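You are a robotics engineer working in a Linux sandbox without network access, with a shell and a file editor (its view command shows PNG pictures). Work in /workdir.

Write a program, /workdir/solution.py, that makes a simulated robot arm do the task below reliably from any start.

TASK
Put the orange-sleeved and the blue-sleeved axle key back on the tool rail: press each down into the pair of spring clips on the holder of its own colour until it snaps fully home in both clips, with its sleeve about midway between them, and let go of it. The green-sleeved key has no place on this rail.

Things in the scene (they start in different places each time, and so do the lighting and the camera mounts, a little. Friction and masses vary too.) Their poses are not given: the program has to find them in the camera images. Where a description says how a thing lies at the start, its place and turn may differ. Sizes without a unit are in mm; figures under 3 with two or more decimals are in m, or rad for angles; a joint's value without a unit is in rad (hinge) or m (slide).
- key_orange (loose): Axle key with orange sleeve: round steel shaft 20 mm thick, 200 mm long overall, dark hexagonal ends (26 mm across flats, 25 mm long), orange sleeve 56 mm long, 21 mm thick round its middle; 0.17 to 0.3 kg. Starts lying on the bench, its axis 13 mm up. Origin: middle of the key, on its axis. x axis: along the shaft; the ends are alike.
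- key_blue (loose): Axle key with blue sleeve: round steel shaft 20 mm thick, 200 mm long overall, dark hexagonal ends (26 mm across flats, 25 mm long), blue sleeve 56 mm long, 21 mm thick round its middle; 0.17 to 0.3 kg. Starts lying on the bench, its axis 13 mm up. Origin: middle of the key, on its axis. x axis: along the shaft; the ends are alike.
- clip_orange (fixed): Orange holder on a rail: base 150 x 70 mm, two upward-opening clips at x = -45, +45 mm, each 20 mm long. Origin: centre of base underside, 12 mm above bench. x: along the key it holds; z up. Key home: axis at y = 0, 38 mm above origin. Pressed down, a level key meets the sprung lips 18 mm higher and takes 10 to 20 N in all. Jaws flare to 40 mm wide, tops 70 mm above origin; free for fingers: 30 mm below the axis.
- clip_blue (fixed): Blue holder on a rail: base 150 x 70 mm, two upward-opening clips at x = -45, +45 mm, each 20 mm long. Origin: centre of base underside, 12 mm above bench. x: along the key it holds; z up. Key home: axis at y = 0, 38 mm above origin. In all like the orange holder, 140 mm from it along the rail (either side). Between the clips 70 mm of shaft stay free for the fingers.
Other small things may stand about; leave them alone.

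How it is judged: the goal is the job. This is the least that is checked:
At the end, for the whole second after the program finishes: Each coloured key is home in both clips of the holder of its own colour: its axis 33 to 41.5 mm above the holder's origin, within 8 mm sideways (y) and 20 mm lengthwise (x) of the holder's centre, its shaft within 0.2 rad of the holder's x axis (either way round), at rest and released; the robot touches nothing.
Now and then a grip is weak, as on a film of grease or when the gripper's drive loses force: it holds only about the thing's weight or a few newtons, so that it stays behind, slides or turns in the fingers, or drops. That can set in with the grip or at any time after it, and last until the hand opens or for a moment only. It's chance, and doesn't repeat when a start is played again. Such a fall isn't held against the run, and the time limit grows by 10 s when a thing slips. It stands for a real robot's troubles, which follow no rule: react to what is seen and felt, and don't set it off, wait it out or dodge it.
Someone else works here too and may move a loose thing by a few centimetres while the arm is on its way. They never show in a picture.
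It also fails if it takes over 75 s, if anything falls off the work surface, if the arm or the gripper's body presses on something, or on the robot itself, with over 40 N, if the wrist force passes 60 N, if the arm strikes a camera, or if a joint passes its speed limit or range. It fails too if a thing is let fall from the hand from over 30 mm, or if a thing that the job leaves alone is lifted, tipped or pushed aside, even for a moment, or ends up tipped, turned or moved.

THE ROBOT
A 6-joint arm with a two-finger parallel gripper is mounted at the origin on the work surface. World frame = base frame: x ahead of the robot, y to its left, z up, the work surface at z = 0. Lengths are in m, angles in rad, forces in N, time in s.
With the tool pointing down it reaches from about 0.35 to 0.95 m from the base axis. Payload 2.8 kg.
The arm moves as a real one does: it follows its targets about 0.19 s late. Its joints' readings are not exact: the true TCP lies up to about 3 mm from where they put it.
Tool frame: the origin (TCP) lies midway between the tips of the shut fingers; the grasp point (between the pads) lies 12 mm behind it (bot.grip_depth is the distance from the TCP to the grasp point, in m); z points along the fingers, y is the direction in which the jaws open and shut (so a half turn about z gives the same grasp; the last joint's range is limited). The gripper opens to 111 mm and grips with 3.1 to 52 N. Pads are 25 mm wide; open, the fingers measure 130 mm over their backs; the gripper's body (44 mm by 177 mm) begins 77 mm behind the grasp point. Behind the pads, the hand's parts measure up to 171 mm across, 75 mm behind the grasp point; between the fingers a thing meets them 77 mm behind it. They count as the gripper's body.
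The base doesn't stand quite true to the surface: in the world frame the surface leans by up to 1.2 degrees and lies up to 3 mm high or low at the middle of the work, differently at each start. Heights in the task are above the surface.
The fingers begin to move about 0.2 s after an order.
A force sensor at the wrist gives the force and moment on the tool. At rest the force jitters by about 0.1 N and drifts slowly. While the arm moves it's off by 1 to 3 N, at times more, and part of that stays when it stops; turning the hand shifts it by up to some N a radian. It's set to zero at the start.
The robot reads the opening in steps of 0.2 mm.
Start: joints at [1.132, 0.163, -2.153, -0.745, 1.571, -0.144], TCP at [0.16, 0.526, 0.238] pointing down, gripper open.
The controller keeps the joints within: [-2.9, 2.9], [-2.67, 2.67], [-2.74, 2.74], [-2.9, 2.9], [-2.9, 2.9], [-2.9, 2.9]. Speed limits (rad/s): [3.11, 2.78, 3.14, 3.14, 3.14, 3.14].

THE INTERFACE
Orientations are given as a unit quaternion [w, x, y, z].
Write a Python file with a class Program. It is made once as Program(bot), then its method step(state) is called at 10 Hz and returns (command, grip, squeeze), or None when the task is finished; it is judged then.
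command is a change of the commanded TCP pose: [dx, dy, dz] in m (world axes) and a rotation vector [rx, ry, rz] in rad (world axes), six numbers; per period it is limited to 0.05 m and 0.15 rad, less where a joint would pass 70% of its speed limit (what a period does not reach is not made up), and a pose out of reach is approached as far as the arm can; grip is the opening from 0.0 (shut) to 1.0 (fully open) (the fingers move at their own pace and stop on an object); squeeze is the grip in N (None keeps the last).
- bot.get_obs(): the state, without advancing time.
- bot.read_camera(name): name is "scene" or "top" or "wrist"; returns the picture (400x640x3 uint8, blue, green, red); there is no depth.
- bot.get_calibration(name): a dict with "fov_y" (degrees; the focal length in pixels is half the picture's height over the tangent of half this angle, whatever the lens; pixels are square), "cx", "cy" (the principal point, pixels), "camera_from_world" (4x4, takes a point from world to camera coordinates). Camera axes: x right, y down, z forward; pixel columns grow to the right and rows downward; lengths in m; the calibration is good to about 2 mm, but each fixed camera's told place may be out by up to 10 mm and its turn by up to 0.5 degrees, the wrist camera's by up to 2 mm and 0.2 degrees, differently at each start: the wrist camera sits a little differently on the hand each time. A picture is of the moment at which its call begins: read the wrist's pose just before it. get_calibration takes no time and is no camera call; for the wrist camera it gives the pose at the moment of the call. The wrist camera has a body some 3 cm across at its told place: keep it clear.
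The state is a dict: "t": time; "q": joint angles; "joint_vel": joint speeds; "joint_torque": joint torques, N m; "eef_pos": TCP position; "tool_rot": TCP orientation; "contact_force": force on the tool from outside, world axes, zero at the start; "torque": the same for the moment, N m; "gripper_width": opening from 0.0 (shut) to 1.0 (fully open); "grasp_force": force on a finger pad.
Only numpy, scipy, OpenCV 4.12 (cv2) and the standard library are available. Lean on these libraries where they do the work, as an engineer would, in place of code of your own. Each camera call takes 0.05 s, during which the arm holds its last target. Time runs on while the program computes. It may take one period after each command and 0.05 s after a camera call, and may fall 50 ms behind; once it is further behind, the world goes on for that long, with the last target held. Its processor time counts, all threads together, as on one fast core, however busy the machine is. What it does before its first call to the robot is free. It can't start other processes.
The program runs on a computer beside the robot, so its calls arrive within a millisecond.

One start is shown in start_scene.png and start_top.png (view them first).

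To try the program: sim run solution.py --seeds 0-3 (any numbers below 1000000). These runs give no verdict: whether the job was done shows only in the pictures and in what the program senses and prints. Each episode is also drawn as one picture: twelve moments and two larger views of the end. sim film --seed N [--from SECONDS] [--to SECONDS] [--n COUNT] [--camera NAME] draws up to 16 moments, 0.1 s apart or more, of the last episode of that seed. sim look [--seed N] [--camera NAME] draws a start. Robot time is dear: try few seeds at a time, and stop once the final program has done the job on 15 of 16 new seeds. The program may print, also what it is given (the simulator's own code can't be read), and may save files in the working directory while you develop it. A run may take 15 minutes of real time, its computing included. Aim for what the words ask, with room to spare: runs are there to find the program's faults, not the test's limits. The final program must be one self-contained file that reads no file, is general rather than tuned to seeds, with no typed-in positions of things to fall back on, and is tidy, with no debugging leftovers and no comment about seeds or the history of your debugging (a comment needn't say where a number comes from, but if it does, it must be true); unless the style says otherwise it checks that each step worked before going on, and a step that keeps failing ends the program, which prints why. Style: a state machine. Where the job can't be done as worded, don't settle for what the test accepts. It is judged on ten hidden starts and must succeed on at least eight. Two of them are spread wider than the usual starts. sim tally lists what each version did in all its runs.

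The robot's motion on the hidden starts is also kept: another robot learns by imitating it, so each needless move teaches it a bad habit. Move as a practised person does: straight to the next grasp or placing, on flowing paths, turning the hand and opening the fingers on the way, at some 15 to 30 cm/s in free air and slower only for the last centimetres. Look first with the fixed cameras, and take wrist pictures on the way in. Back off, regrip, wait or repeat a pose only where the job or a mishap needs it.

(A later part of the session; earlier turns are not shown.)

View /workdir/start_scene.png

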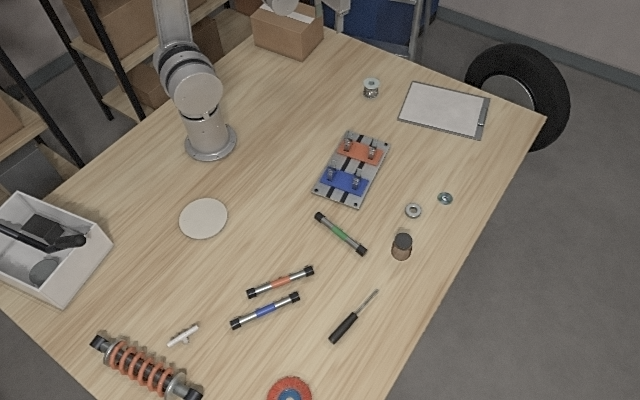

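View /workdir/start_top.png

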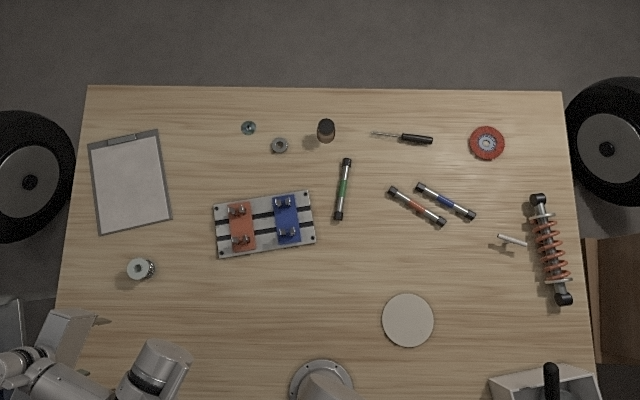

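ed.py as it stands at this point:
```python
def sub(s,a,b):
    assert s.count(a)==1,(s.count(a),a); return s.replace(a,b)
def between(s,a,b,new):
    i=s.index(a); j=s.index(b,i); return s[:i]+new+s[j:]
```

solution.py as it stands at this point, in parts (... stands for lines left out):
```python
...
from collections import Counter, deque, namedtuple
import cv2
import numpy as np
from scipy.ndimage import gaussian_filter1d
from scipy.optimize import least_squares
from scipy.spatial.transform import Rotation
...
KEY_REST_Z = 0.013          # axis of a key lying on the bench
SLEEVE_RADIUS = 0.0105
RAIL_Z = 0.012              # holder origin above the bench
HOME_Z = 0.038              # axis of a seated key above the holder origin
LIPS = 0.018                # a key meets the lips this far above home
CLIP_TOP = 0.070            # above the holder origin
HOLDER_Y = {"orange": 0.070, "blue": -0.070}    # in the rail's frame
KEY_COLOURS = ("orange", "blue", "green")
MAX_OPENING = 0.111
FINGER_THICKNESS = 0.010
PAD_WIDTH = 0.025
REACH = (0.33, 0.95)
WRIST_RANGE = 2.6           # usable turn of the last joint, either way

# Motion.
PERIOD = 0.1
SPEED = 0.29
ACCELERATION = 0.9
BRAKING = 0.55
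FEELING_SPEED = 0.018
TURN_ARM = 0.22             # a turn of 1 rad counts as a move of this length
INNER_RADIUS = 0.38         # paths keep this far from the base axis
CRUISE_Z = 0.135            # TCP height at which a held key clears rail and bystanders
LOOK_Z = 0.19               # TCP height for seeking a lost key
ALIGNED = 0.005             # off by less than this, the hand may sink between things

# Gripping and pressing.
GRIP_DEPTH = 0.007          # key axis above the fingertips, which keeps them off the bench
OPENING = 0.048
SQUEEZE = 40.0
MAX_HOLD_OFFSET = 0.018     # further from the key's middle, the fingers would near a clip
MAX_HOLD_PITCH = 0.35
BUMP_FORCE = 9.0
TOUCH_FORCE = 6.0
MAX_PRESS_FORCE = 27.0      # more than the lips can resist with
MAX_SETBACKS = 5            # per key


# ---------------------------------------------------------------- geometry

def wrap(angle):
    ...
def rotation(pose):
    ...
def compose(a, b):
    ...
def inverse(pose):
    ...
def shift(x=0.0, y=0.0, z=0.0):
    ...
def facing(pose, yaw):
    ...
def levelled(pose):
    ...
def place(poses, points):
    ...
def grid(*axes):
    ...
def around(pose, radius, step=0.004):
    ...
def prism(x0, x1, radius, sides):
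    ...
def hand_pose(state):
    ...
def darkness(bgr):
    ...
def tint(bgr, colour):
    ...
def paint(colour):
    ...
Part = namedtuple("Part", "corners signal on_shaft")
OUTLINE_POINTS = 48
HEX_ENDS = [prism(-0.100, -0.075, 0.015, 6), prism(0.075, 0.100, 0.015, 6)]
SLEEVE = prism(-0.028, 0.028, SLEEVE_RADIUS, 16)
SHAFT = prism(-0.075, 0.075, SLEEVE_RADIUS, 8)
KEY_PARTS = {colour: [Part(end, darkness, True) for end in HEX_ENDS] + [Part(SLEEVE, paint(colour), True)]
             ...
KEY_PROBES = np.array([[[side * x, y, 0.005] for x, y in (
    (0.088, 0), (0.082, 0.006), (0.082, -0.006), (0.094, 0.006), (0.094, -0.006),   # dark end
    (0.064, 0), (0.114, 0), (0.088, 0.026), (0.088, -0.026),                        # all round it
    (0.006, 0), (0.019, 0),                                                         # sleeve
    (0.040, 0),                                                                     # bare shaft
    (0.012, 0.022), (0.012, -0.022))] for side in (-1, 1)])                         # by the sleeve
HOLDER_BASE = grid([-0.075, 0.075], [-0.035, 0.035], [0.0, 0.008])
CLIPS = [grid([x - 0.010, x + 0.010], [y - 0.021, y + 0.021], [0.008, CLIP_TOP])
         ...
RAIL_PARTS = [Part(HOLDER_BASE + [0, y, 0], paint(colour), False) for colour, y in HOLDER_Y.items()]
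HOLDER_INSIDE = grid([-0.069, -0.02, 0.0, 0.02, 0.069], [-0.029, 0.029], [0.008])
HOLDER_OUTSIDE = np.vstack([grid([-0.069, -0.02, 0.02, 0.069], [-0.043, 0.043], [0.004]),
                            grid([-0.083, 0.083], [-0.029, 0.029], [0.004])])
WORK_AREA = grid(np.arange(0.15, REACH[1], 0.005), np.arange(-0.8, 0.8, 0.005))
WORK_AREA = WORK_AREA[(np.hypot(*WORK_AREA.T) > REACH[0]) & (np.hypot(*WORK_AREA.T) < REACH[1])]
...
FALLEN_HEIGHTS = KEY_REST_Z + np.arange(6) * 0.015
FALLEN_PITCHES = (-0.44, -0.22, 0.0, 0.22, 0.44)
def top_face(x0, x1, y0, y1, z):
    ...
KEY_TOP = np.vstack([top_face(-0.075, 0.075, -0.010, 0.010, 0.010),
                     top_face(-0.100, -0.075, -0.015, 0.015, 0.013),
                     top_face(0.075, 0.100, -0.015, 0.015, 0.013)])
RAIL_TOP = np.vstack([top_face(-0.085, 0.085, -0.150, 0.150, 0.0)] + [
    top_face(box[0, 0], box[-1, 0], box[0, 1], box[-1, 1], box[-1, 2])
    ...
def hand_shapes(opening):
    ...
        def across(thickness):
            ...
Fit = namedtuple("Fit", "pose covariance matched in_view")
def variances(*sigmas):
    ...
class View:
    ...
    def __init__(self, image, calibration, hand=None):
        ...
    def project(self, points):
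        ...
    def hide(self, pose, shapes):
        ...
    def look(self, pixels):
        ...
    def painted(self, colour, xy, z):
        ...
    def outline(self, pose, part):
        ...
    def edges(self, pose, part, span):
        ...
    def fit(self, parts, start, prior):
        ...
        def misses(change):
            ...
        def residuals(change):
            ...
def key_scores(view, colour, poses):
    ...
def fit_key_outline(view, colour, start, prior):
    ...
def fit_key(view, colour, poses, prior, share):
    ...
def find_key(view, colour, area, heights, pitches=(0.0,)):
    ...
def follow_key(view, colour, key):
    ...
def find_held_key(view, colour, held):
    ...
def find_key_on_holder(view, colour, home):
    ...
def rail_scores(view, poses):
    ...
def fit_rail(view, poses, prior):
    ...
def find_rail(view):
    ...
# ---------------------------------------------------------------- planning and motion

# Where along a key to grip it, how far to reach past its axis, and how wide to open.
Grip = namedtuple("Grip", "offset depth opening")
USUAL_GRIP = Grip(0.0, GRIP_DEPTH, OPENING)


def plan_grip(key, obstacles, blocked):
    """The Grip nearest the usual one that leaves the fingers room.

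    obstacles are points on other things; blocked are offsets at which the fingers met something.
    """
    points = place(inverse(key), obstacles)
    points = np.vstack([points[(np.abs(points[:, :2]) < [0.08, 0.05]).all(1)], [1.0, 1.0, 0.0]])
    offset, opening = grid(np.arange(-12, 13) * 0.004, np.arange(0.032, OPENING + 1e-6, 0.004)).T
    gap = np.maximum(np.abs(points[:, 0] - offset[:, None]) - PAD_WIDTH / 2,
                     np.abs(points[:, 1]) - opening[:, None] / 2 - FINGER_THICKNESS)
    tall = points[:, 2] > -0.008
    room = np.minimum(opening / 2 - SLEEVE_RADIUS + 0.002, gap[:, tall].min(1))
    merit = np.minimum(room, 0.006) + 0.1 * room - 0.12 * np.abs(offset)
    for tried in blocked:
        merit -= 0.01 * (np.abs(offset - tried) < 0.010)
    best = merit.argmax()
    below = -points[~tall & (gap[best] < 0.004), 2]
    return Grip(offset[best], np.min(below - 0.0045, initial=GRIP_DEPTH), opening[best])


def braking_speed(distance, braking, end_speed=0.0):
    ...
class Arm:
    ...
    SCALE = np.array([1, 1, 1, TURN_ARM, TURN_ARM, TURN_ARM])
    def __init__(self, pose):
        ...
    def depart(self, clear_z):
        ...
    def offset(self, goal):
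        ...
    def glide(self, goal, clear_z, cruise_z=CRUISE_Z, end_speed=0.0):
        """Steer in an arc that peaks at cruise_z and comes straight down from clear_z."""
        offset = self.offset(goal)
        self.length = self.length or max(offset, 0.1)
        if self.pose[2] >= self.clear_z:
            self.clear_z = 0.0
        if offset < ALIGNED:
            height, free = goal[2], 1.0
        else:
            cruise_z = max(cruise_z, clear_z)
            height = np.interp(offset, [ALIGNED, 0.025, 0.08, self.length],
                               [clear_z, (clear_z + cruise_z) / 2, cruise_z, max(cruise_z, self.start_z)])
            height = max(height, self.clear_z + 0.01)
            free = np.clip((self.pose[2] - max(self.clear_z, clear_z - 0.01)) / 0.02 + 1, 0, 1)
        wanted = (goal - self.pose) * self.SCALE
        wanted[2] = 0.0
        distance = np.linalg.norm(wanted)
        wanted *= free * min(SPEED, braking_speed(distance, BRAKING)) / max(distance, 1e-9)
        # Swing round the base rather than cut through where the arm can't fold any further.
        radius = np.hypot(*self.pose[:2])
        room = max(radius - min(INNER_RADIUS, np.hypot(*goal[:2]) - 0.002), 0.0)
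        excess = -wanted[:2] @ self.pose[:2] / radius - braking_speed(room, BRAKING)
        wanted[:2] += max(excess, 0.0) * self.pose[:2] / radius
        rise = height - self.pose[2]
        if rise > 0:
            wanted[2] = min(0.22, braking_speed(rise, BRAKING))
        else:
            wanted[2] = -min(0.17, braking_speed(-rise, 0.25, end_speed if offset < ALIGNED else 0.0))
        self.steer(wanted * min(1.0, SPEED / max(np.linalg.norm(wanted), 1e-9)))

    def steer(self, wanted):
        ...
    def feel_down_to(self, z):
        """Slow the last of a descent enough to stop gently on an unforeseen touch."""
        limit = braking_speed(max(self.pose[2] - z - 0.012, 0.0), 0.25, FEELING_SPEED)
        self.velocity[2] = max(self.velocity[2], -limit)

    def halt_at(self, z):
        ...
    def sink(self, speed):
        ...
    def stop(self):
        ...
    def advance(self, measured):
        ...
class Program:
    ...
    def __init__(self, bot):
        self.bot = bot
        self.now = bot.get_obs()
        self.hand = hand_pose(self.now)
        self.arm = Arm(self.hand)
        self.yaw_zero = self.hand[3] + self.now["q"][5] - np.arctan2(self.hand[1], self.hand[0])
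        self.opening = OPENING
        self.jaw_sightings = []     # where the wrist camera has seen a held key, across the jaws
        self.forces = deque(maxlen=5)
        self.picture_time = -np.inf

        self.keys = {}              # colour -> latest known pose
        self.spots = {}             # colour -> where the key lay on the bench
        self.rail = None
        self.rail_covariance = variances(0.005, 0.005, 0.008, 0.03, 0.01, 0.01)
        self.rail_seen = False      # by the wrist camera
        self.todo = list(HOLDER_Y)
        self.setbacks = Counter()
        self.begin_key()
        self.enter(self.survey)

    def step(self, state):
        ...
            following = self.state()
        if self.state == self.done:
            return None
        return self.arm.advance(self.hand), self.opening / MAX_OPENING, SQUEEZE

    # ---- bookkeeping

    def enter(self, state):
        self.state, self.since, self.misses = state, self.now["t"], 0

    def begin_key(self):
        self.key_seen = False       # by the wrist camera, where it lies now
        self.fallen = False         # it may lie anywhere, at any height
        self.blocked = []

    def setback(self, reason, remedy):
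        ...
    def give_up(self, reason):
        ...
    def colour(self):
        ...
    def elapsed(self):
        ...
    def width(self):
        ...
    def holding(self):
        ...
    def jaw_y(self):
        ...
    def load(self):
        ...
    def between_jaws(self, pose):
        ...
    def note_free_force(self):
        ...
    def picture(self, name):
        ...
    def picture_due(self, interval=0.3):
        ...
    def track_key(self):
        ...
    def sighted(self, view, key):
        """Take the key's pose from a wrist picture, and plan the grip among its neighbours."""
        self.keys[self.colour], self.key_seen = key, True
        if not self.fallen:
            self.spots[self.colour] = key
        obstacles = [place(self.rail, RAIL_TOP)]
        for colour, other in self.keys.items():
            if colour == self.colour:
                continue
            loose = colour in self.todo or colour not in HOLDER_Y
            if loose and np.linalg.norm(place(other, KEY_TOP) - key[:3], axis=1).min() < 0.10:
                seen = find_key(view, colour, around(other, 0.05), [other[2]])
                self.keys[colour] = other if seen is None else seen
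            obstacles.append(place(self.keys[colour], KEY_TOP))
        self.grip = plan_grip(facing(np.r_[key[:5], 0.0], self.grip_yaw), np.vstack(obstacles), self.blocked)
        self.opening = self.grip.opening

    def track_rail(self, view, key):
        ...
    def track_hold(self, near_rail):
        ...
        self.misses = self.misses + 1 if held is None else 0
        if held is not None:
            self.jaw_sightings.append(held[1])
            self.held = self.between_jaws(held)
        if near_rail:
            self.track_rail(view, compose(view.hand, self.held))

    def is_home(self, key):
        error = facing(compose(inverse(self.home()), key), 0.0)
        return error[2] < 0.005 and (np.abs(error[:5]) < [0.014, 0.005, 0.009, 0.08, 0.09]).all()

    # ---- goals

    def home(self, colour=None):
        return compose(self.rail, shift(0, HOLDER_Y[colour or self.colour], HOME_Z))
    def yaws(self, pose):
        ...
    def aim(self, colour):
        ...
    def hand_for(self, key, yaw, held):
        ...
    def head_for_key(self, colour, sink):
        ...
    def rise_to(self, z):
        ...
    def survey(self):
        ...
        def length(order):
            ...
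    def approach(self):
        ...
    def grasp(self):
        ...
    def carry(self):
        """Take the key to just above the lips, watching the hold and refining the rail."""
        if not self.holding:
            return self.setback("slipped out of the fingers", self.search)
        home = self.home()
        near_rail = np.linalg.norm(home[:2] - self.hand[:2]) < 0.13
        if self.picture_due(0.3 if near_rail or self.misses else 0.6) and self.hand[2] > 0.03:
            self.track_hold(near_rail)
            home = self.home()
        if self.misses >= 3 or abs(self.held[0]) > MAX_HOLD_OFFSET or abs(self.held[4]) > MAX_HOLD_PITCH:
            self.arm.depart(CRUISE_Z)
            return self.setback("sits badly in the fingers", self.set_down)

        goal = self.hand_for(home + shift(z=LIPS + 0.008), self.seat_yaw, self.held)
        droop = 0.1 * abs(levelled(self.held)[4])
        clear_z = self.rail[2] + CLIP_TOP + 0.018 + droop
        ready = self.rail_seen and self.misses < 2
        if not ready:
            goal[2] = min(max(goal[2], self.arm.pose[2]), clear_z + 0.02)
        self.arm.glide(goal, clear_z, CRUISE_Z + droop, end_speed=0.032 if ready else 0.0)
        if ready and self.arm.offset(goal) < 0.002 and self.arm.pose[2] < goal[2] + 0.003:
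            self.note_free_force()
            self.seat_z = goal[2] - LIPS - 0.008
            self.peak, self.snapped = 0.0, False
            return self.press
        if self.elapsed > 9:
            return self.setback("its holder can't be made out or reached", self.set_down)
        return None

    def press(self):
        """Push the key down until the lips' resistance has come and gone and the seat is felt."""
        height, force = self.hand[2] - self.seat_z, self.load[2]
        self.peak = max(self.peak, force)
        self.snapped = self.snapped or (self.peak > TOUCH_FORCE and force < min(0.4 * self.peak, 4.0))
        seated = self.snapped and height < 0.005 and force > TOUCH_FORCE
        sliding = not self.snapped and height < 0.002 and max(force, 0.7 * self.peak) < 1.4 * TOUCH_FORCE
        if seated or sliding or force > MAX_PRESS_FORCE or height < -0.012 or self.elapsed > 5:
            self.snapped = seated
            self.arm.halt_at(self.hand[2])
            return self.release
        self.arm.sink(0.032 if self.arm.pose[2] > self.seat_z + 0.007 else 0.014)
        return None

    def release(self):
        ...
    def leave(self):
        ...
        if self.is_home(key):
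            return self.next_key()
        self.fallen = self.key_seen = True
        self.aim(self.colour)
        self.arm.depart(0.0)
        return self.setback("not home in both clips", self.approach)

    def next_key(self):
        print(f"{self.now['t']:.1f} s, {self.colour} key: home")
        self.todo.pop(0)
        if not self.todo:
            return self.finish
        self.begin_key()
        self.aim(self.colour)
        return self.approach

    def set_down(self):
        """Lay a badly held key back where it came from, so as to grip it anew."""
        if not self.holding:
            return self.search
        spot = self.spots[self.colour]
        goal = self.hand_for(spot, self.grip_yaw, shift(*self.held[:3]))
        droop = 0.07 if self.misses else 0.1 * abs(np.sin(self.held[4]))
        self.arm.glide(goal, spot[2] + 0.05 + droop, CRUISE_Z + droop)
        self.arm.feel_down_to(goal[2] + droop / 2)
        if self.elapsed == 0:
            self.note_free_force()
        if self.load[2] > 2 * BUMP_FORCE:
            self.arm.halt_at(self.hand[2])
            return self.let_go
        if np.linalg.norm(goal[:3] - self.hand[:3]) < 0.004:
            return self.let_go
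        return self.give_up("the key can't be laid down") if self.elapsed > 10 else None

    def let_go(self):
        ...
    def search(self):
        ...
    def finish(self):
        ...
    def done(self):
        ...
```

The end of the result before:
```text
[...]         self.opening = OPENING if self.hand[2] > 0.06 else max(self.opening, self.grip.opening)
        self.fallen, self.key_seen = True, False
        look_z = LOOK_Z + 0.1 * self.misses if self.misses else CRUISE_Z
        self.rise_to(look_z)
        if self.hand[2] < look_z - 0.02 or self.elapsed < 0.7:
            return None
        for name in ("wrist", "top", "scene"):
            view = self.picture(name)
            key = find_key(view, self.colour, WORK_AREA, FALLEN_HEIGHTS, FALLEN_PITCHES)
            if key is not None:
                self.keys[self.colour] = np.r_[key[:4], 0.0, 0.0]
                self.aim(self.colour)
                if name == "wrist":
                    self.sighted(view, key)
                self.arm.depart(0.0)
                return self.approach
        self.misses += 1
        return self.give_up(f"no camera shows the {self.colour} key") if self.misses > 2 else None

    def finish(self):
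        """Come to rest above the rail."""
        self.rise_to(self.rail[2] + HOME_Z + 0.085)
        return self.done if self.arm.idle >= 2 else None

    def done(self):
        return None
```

```bash
cd /workdir; python3 - <<'E'
from ed import *
s=open('solution.py').read()
s=sub(s,'''            self.arm.depart(CRUISE_Z)
''','''            self.droop = 0.07 if self.misses else 0.1 * abs(np.sin(self.held[4]))
            self.arm.depart(CRUISE_Z)
''')
s=sub(s,'''        droop = 0.1 * abs(levelled(self.held)[4])
        clear_z = self.rail[2] + CLIP_TOP + 0.018 + droop
''','''        self.droop = 0.1 * abs(levelled(self.held)[4])
        clear_z = self.rail[2] + CLIP_TOP + 0.018 + self.droop
''')
s=sub(s,"clear_z, CRUISE_Z + droop, end_speed=0.032 if","clear_z, CRUISE_Z + self.droop, end_speed=PRESS_SPEED if")
s=sub(s,'''        droop = 0.07 if self.misses else 0.1 * abs(np.sin(self.held[4]))
        self.arm.glide(goal, spot[2] + 0.05 + droop, CRUISE_Z + droop)
        self.arm.feel_down_to(goal[2] + droop / 2)
''','''        self.arm.glide(goal, spot[2] + 0.05 + self.droop, CRUISE_Z + self.droop)
        self.arm.feel_down_to(goal[2] + self.droop / 2)
''')
s=sub(s,"home + shift(z=LIPS + 0.008)","home + shift(z=PRESS_START)")
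s=sub(s,"goal[2] - LIPS - 0.008","goal[2] - PRESS_START")
s=sub(s,"self.arm.sink(0.032 if self.arm.pose[2] > self.seat_z + 0.007 else 0.014)","self.arm.sink(PRESS_SPEED if self.arm.pose[2] > self.seat_z + 0.007 else SEATING_SPEED)")
s=sub(s,"BUMP_FORCE = 9.0\n","PRESS_START = LIPS + 0.008  # above home\nPRESS_SPEED = 0.032\nSEATING_SPEED = 0.014\nBUMP_FORCE = 9.0\n")
s=s.replace("min(0.22, ","min(RISE_SPEED, ")
s=sub(s,"            wanted[2] = -min(0.17, braking_speed(-rise, 0.25, end_speed if offset < ALIGNED else 0.0))","            wanted[2] = -min(SINK_SPEED, braking_speed(-rise, SINK_BRAKING, end_speed if offset < ALIGNED else 0.0))")
s=sub(s,"0.0), 0.25, FEELING_SPEED)","0.0), SINK_BRAKING, FEELING_SPEED)")
s=sub(s,"ACCELERATION = 0.9\nBRAKING = 0.55\nFEELING_SPEED = 0.018\n","RISE_SPEED = 0.22\nSINK_SPEED = 0.17\nFEELING_SPEED = 0.018\nACCELERATION = 0.9\nBRAKING = 0.55\nSINK_BRAKING = 0.25\n")
s=sub(s,'''def plan_grip(key, obstacles, blocked):
    """The Grip nearest the usual one that leaves the fingers room.
''','''def plan_grip(key, obstacles, blocked, max_offset):
    """The Grip nearest the usual one that leaves the fingers room.
''')
s=sub(s,"grid(np.arange(-12, 13) * 0.004, np.arange(0.032, OPENING + 1e-6, 0.004)).T","grid(np.arange(-max_offset, max_offset + 1e-6, 0.004),\n                           np.arange(0.032, OPENING + 1e-6, 0.004)).T")
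s=sub(s,'''        self.keys[self.colour], self.key_seen = key, True
        if not self.fallen:
            self.spots[self.colour] = key
        obstacles = [place(self.rail, RAIL_TOP)]
''','''        moved = not self.key_seen or np.linalg.norm(key[:2] - self.keys[self.colour][:2]) > ALIGNED
        self.keys[self.colour], self.key_seen = key, True
        if not self.fallen:
            self.spots[self.colour] = key
        if view.hand[2] < key[2] + 0.06 and not moved:
            return      # too late for a better grip to be worth the change
        doubt = [0.0] if self.rail_seen else [-0.01, 0.01]
        obstacles = [place(self.rail + shift(x, y), RAIL_TOP) for x, y in grid(doubt, doubt)]
''')
s=sub(s,"np.vstack(obstacles), self.blocked)","np.vstack(obstacles), self.blocked,\n                              max_offset=0.048 if self.fallen else 0.008)")
s=sub(s,"        self.yaw_zero = ","        # The hand's yaw, less the bearing of its place, with the last joint at zero.\n        self.yaw_zero = ")
s=sub(s,"        self.picture_time = -np.inf\n","        self.free_force = np.zeros(3)\n        self.picture_time = -np.inf\n")
s=sub(s,"        self.begin_key()\n        self.enter(self.survey)",'''
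        self.grip, self.grip_yaw, self.seat_yaw = USUAL_GRIP, None, None
        self.held = None            # the key's pose in the hand
        self.droop = 0.0            # how far an end of the held key may hang below its middle
        self.seat_z = None          # TCP height at which the held key should be home
        self.peak, self.snapped = 0.0, False
        self.begin_key()
        self.enter(self.survey)''')
s=sub(s,"        self.blocked = []\n","        self.blocked = []           # grip offsets at which the fingers met something\n")
s=sub(s,"    def enter(self, state):\n","    def enter(self, state):\n        \"\"\"Begin a state; misses counts its pictures in a row that don't show the key.\"\"\"\n")
s=sub(s,"    def is_home(self, key):\n","    def is_home(self, key):\n        \"\"\"Whether a key at this pose is down in both clips, its sleeve midway between them.\"\"\"\n")
s=sub(s,"    def next_key(self):\n","    def next_key(self):\n        \"\"\"Tick off the current key and turn to the other, if there is one left.\"\"\"\n")
open('solution.py','w').write(s)
E
awk 'length>120{print FNR" "length}' solution.py; sim run solution.py --seeds 100-103
```

```text
seed 100: ran (21.8 s, 0.25 s of it while the program computed)
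  peaks (forces smoothed over 0.04 s; joint_speed as a share of its limit): {'wrist_N': 15.54, 'joint_speed': 0.37}
  printed:
    10.5 s, orange key: home
    20.1 s, blue key: home
seed 101: ran (21.73 s, 0.53 s of it while the program computed)
  peaks (forces smoothed over 0.04 s; joint_speed as a share of its limit): {'wrist_N': 24.18, 'joint_speed': 0.33}
  printed:
    10.0 s, blue key: home
    20.1 s, orange key: home
seed 102: ran (19.03 s, 0.23 s of it while the program computed)
  peaks (forces smoothed over 0.04 s; joint_speed as a share of its limit): {'wrist_N': 32.05, 'joint_speed': 0.36}; upsets: ['key_orange was moved 26 mm at 2.7 s']
  printed:
    9.4 s, blue key: home
    17.4 s, orange key: home
seed 103: ran (22.69 s, 0.24 s of it while the program computed)
  peaks (forces smoothed over 0.04 s; joint_speed as a share of its limit): {'wrist_N': 23.73, 'joint_speed': 0.37}; upsets: ['key_orange was moved 18 mm at 2.6 s']
  printed:
    10.6 s, orange key: home
    21.0 s, blue key: home
seed 100 drawn, picture: /workdir/pics/film_39_100.png
seed 101 drawn, picture: /workdir/pics/film_39_101.png
seed 102 drawn, picture: /workdir/pics/film_39_102.png
seed 103 drawn, picture: /workdir/pics/film_39_103.png
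4 run
```

```bash
cd /workdir; sim run solution.py --seeds 104-109; sim run solution.py --seeds 110-115
```

```text
seed 104: ran (20.73 s, 0.28 s of it while the program computed)
  peaks (forces smoothed over 0.04 s; joint_speed as a share of its limit): {'wrist_N': 21.27, 'joint_speed': 0.32}
  printed:
    9.9 s, orange key: home
    19.1 s, blue key: home
seed 105: ran (21.55 s, 0.2 s of it while the program computed)
  peaks (forces smoothed over 0.04 s; joint_speed as a share of its limit): {'wrist_N': 21.37, 'joint_speed': 0.27}; upsets: ['key_orange was moved 29 mm at 11.5 s']
  printed:
    10.0 s, blue key: home
    19.9 s, orange key: home
seed 106: ran (23.52 s, 0.17 s of it while the program computed)
  peaks (forces smoothed over 0.04 s; joint_speed as a share of its limit): {'wrist_N': 26.53, 'joint_speed': 0.44}
  printed:
    9.7 s, orange key: home
    13.3 s, blue key: slipped out of the fingers
    21.9 s, blue key: home
seed 107: ran (20.09 s, 0.09 s of it while the program computed)
  peaks (forces smoothed over 0.04 s; joint_speed as a share of its limit): {'wrist_N': 31.17, 'joint_speed': 0.35}
  printed:
    8.9 s, blue key: home
    18.4 s, orange key: home
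seed 108: ran (20.76 s, 0.16 s of it while the program computed)
  peaks (forces smoothed over 0.04 s; joint_speed as a share of its limit): {'wrist_N': 26.71, 'joint_speed': 0.34}; upsets: ['key_orange was moved 27 mm at 3.3 s']
  printed:
    10.2 s, blue key: home
    19.1 s, orange key: home
seed 109: ran (20.91 s, 0.26 s of it while the program computed)
  peaks (forces smoothed over 0.04 s; joint_speed as a share of its limit): {'wrist_N': 23.36, 'joint_speed': 0.37}
  printed:
    11.5 s, orange key: home
    19.3 s, blue key: home
seed 104 drawn, picture: /workdir/pics/film_45_104.png
seed 105 drawn, picture: /workdir/pics/film_45_105.png
seed 106 drawn, picture: /workdir/pics/film_45_106.png
seed 107 drawn, picture: /workdir/pics/film_45_107.png
seed 108 drawn, picture: /workdir/pics/film_45_108.png
seed 109 drawn, picture: /workdir/pics/film_45_109.png
6 run
seed 110: ran (19.49 s, 0.19 s of it while the program computed)
  peaks (forces smoothed over 0.04 s; joint_speed as a share of its limit): {'wrist_N': 25.7, 'joint_speed': 0.26}
  printed:
    10.2 s, orange key: home
    17.8 s, blue key: home
seed 111: ran (21.76 s, 0.16 s of it while the program computed)
  peaks (forces smoothed over 0.04 s; joint_speed as a share of its limit): {'wrist_N': 23.71, 'joint_speed': 0.44}
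  printed:
    11.4 s, orange key: home
    20.1 s, blue key: home
seed 112: ran (20.87 s, 0.17 s of it while the program computed)
  peaks (forces smoothed over 0.04 s; joint_speed as a share of its limit): {'wrist_N': 23.06, 'joint_speed': 0.25}
  printed:
    10.5 s, orange key: home
    19.2 s, blue key: home
seed 113: ran (20.14 s, 0.19 s of it while the program computed)
  peaks (forces smoothed over 0.04 s; joint_speed as a share of its limit): {'wrist_N': 25.95, 'joint_speed': 0.42}
  printed:
    10.3 s, blue key: home
    18.5 s, orange key: home
seed 114: ran (21.28 s, 0.13 s of it while the program computed)
  peaks (forces smoothed over 0.04 s; joint_speed as a share of its limit): {'wrist_N': 20.12, 'joint_speed': 0.4}
  printed:
    11.1 s, orange key: home
    19.6 s, blue key: home
seed 115: ran (20.51 s, 0.31 s of it while the program computed)
  peaks (forces smoothed over 0.04 s; joint_speed as a share of its limit): {'wrist_N': 27.37, 'joint_speed': 0.37}
  printed:
    10.5 s, blue key: home
    18.9 s, orange key: home
seed 110 drawn, picture: /workdir/pics/film_51_110.png
seed 111 drawn, picture: /workdir/pics/film_51_111.png
seed 112 drawn, picture: /workdir/pics/film_51_112.png
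seed 113 drawn, picture: /workdir/pics/film_51_113.png
seed 114 drawn, picture: /workdir/pics/film_51_114.png
seed 115 drawn, picture: /workdir/pics/film_51_115.png
6 run
```

```bash
cd /workdir; python3 - <<'E'
import cv2,glob,numpy as np
W=[];S=[]
for s in range(100,116):
    im=cv2.imread(glob.glob(f'pics/film_*_{s}.png')[0])
    w=cv2.resize(im[675:,:600],(480,360)); cv2.putText(w,str(s),(400,25),0,0.8,(0,0,255),2); W.append(w)
    a,b=im[:225,:300],im[450:675,900:1200]; S.append(cv2.resize(np.hstack([a[40:,40:260],b[40:,40:260]]),None,fx=1.1,fy=1.1)); S[-1]=np.vstack([S[-1],cv2.resize(np.hstack([cv2.absdiff(a,b)[40:,40:260]*2]),(242,204)).repeat(1,0)[:,:].copy().repeat(1,1)[:, :242].tolist() and np.hstack([cv2.resize(cv2.multiply(cv2.absdiff(a,b)[40:,40:260],(2,2,2,0)),(242,204)),np.zeros((204,242,3),np.uint8)])])
cv2.imwrite('m.png',np.vstack([np.hstack(W[i:i+4]) for i in range(0,16,4)]))
cv2.imwrite('m2.png',np.vstack([np.hstack(S[i:i+4]) for i in range(0,16,4)]))
E
sim tally | tail -30; grep -n -i "seed\|debug\|pickle\|open(" solution.py
```

View /workdir/m.png

View /workdir/m2.png

```text
versions 1-3: 15 runs
version 4, dev.py: 4 runs, on seeds 1-4; peak wrist force 33 N, highest fall 0 mm, largest shift of a thing to be left alone 0 mm
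version 5, i1.py: 1 runs, on seeds 5; peak wrist force 24 N, highest fall 80 mm, largest shift of a thing to be left alone 0 mm
version 6, i2.py: 1 runs, on seeds 6; peak wrist force 43 N, highest fall 22 mm, largest shift of a thing to be left alone 0 mm
version 7, i3.py: 1 runs, on seeds 7; peak wrist force 61 N, highest fall 44 mm, largest shift of a thing to be left alone 1 mm
version 8, i.py: 1 runs, on seeds 7; peak wrist force 24 N, highest fall 38 mm, largest shift of a thing to be left alone 5 mm
version 9, dev.py: 6 runs, on seeds 8-13; peak wrist force 42 N, highest fall 1 mm, largest shift of a thing to be left alone 0 mm
version 10, dev.py: 1 runs, on seeds 13; peak wrist force 23 N, highest fall 0 mm, largest shift of a thing to be left alone 0 mm
version 11, i.py: 1 runs, on seeds 11; peak wrist force 26 N, highest fall 50 mm, largest shift of a thing to be left alone 0 mm
version 12, i.py: 2 runs, on seeds 14-15; peak wrist force 27 N, highest fall 80 mm, largest shift of a thing to be left alone 0 mm
version 13, i.py: 1 runs, on seeds 16; peak wrist force 27 N, highest fall 0 mm, largest shift of a thing to be left alone 0 mm
version 14, i.py: 1 runs, on seeds 17; peak wrist force 29 N, highest fall 25 mm, largest shift of a thing to be left alone 0 mm
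version 15, solution.py as it stands: 16 runs, on seeds 100-115; peak wrist force 32 N, highest fall 0 mm, largest shift of a thing to be left alone 0 mm
```

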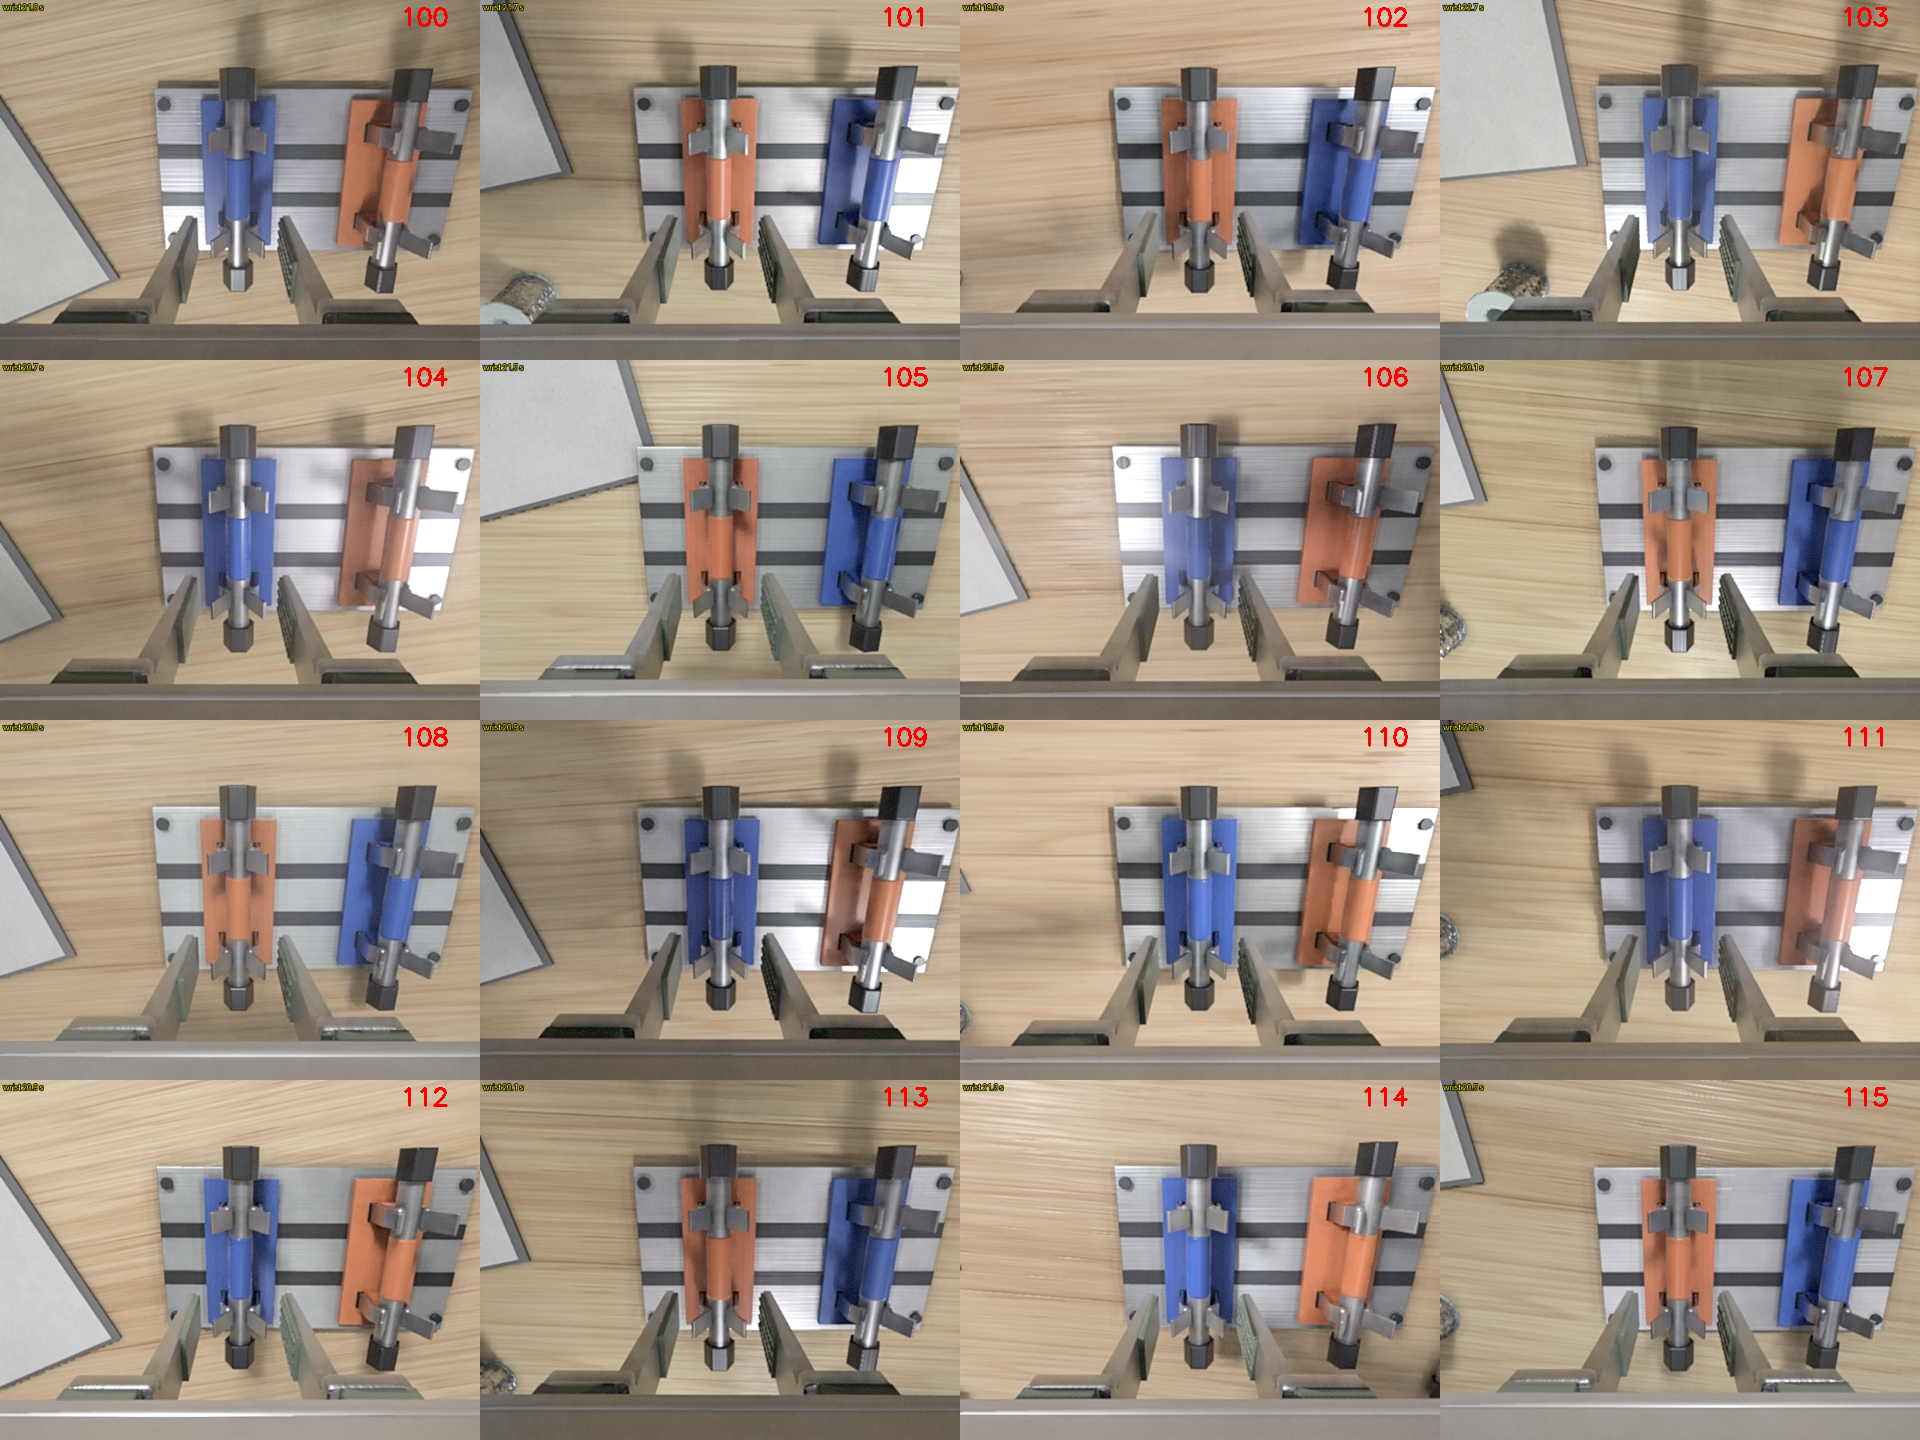

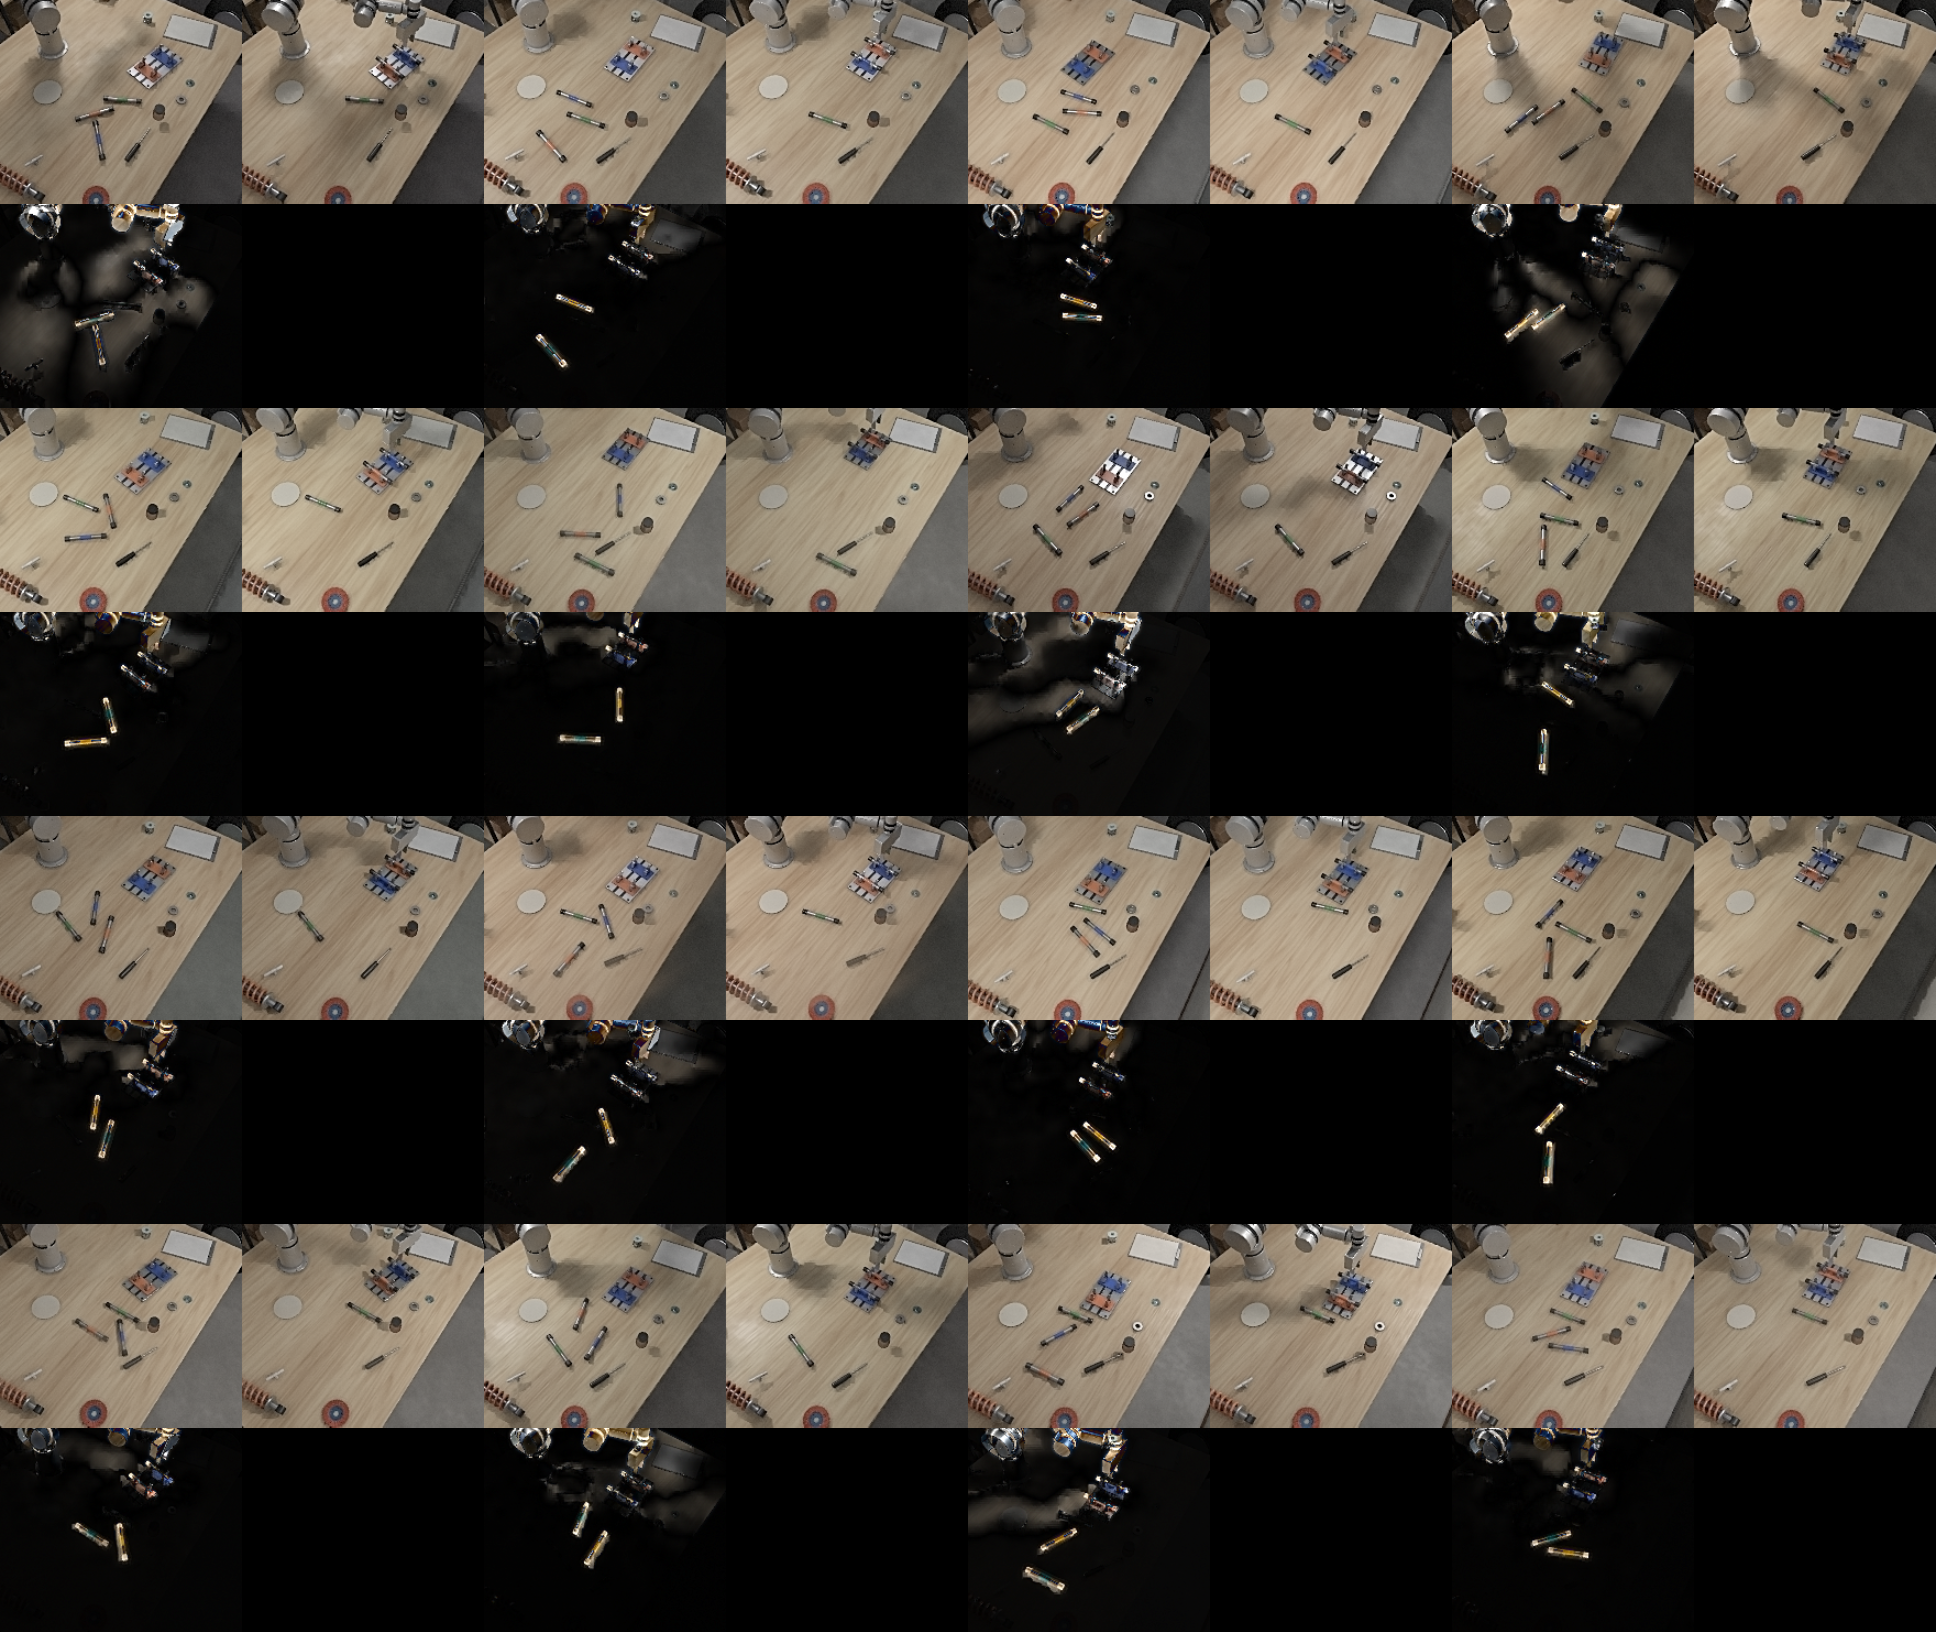

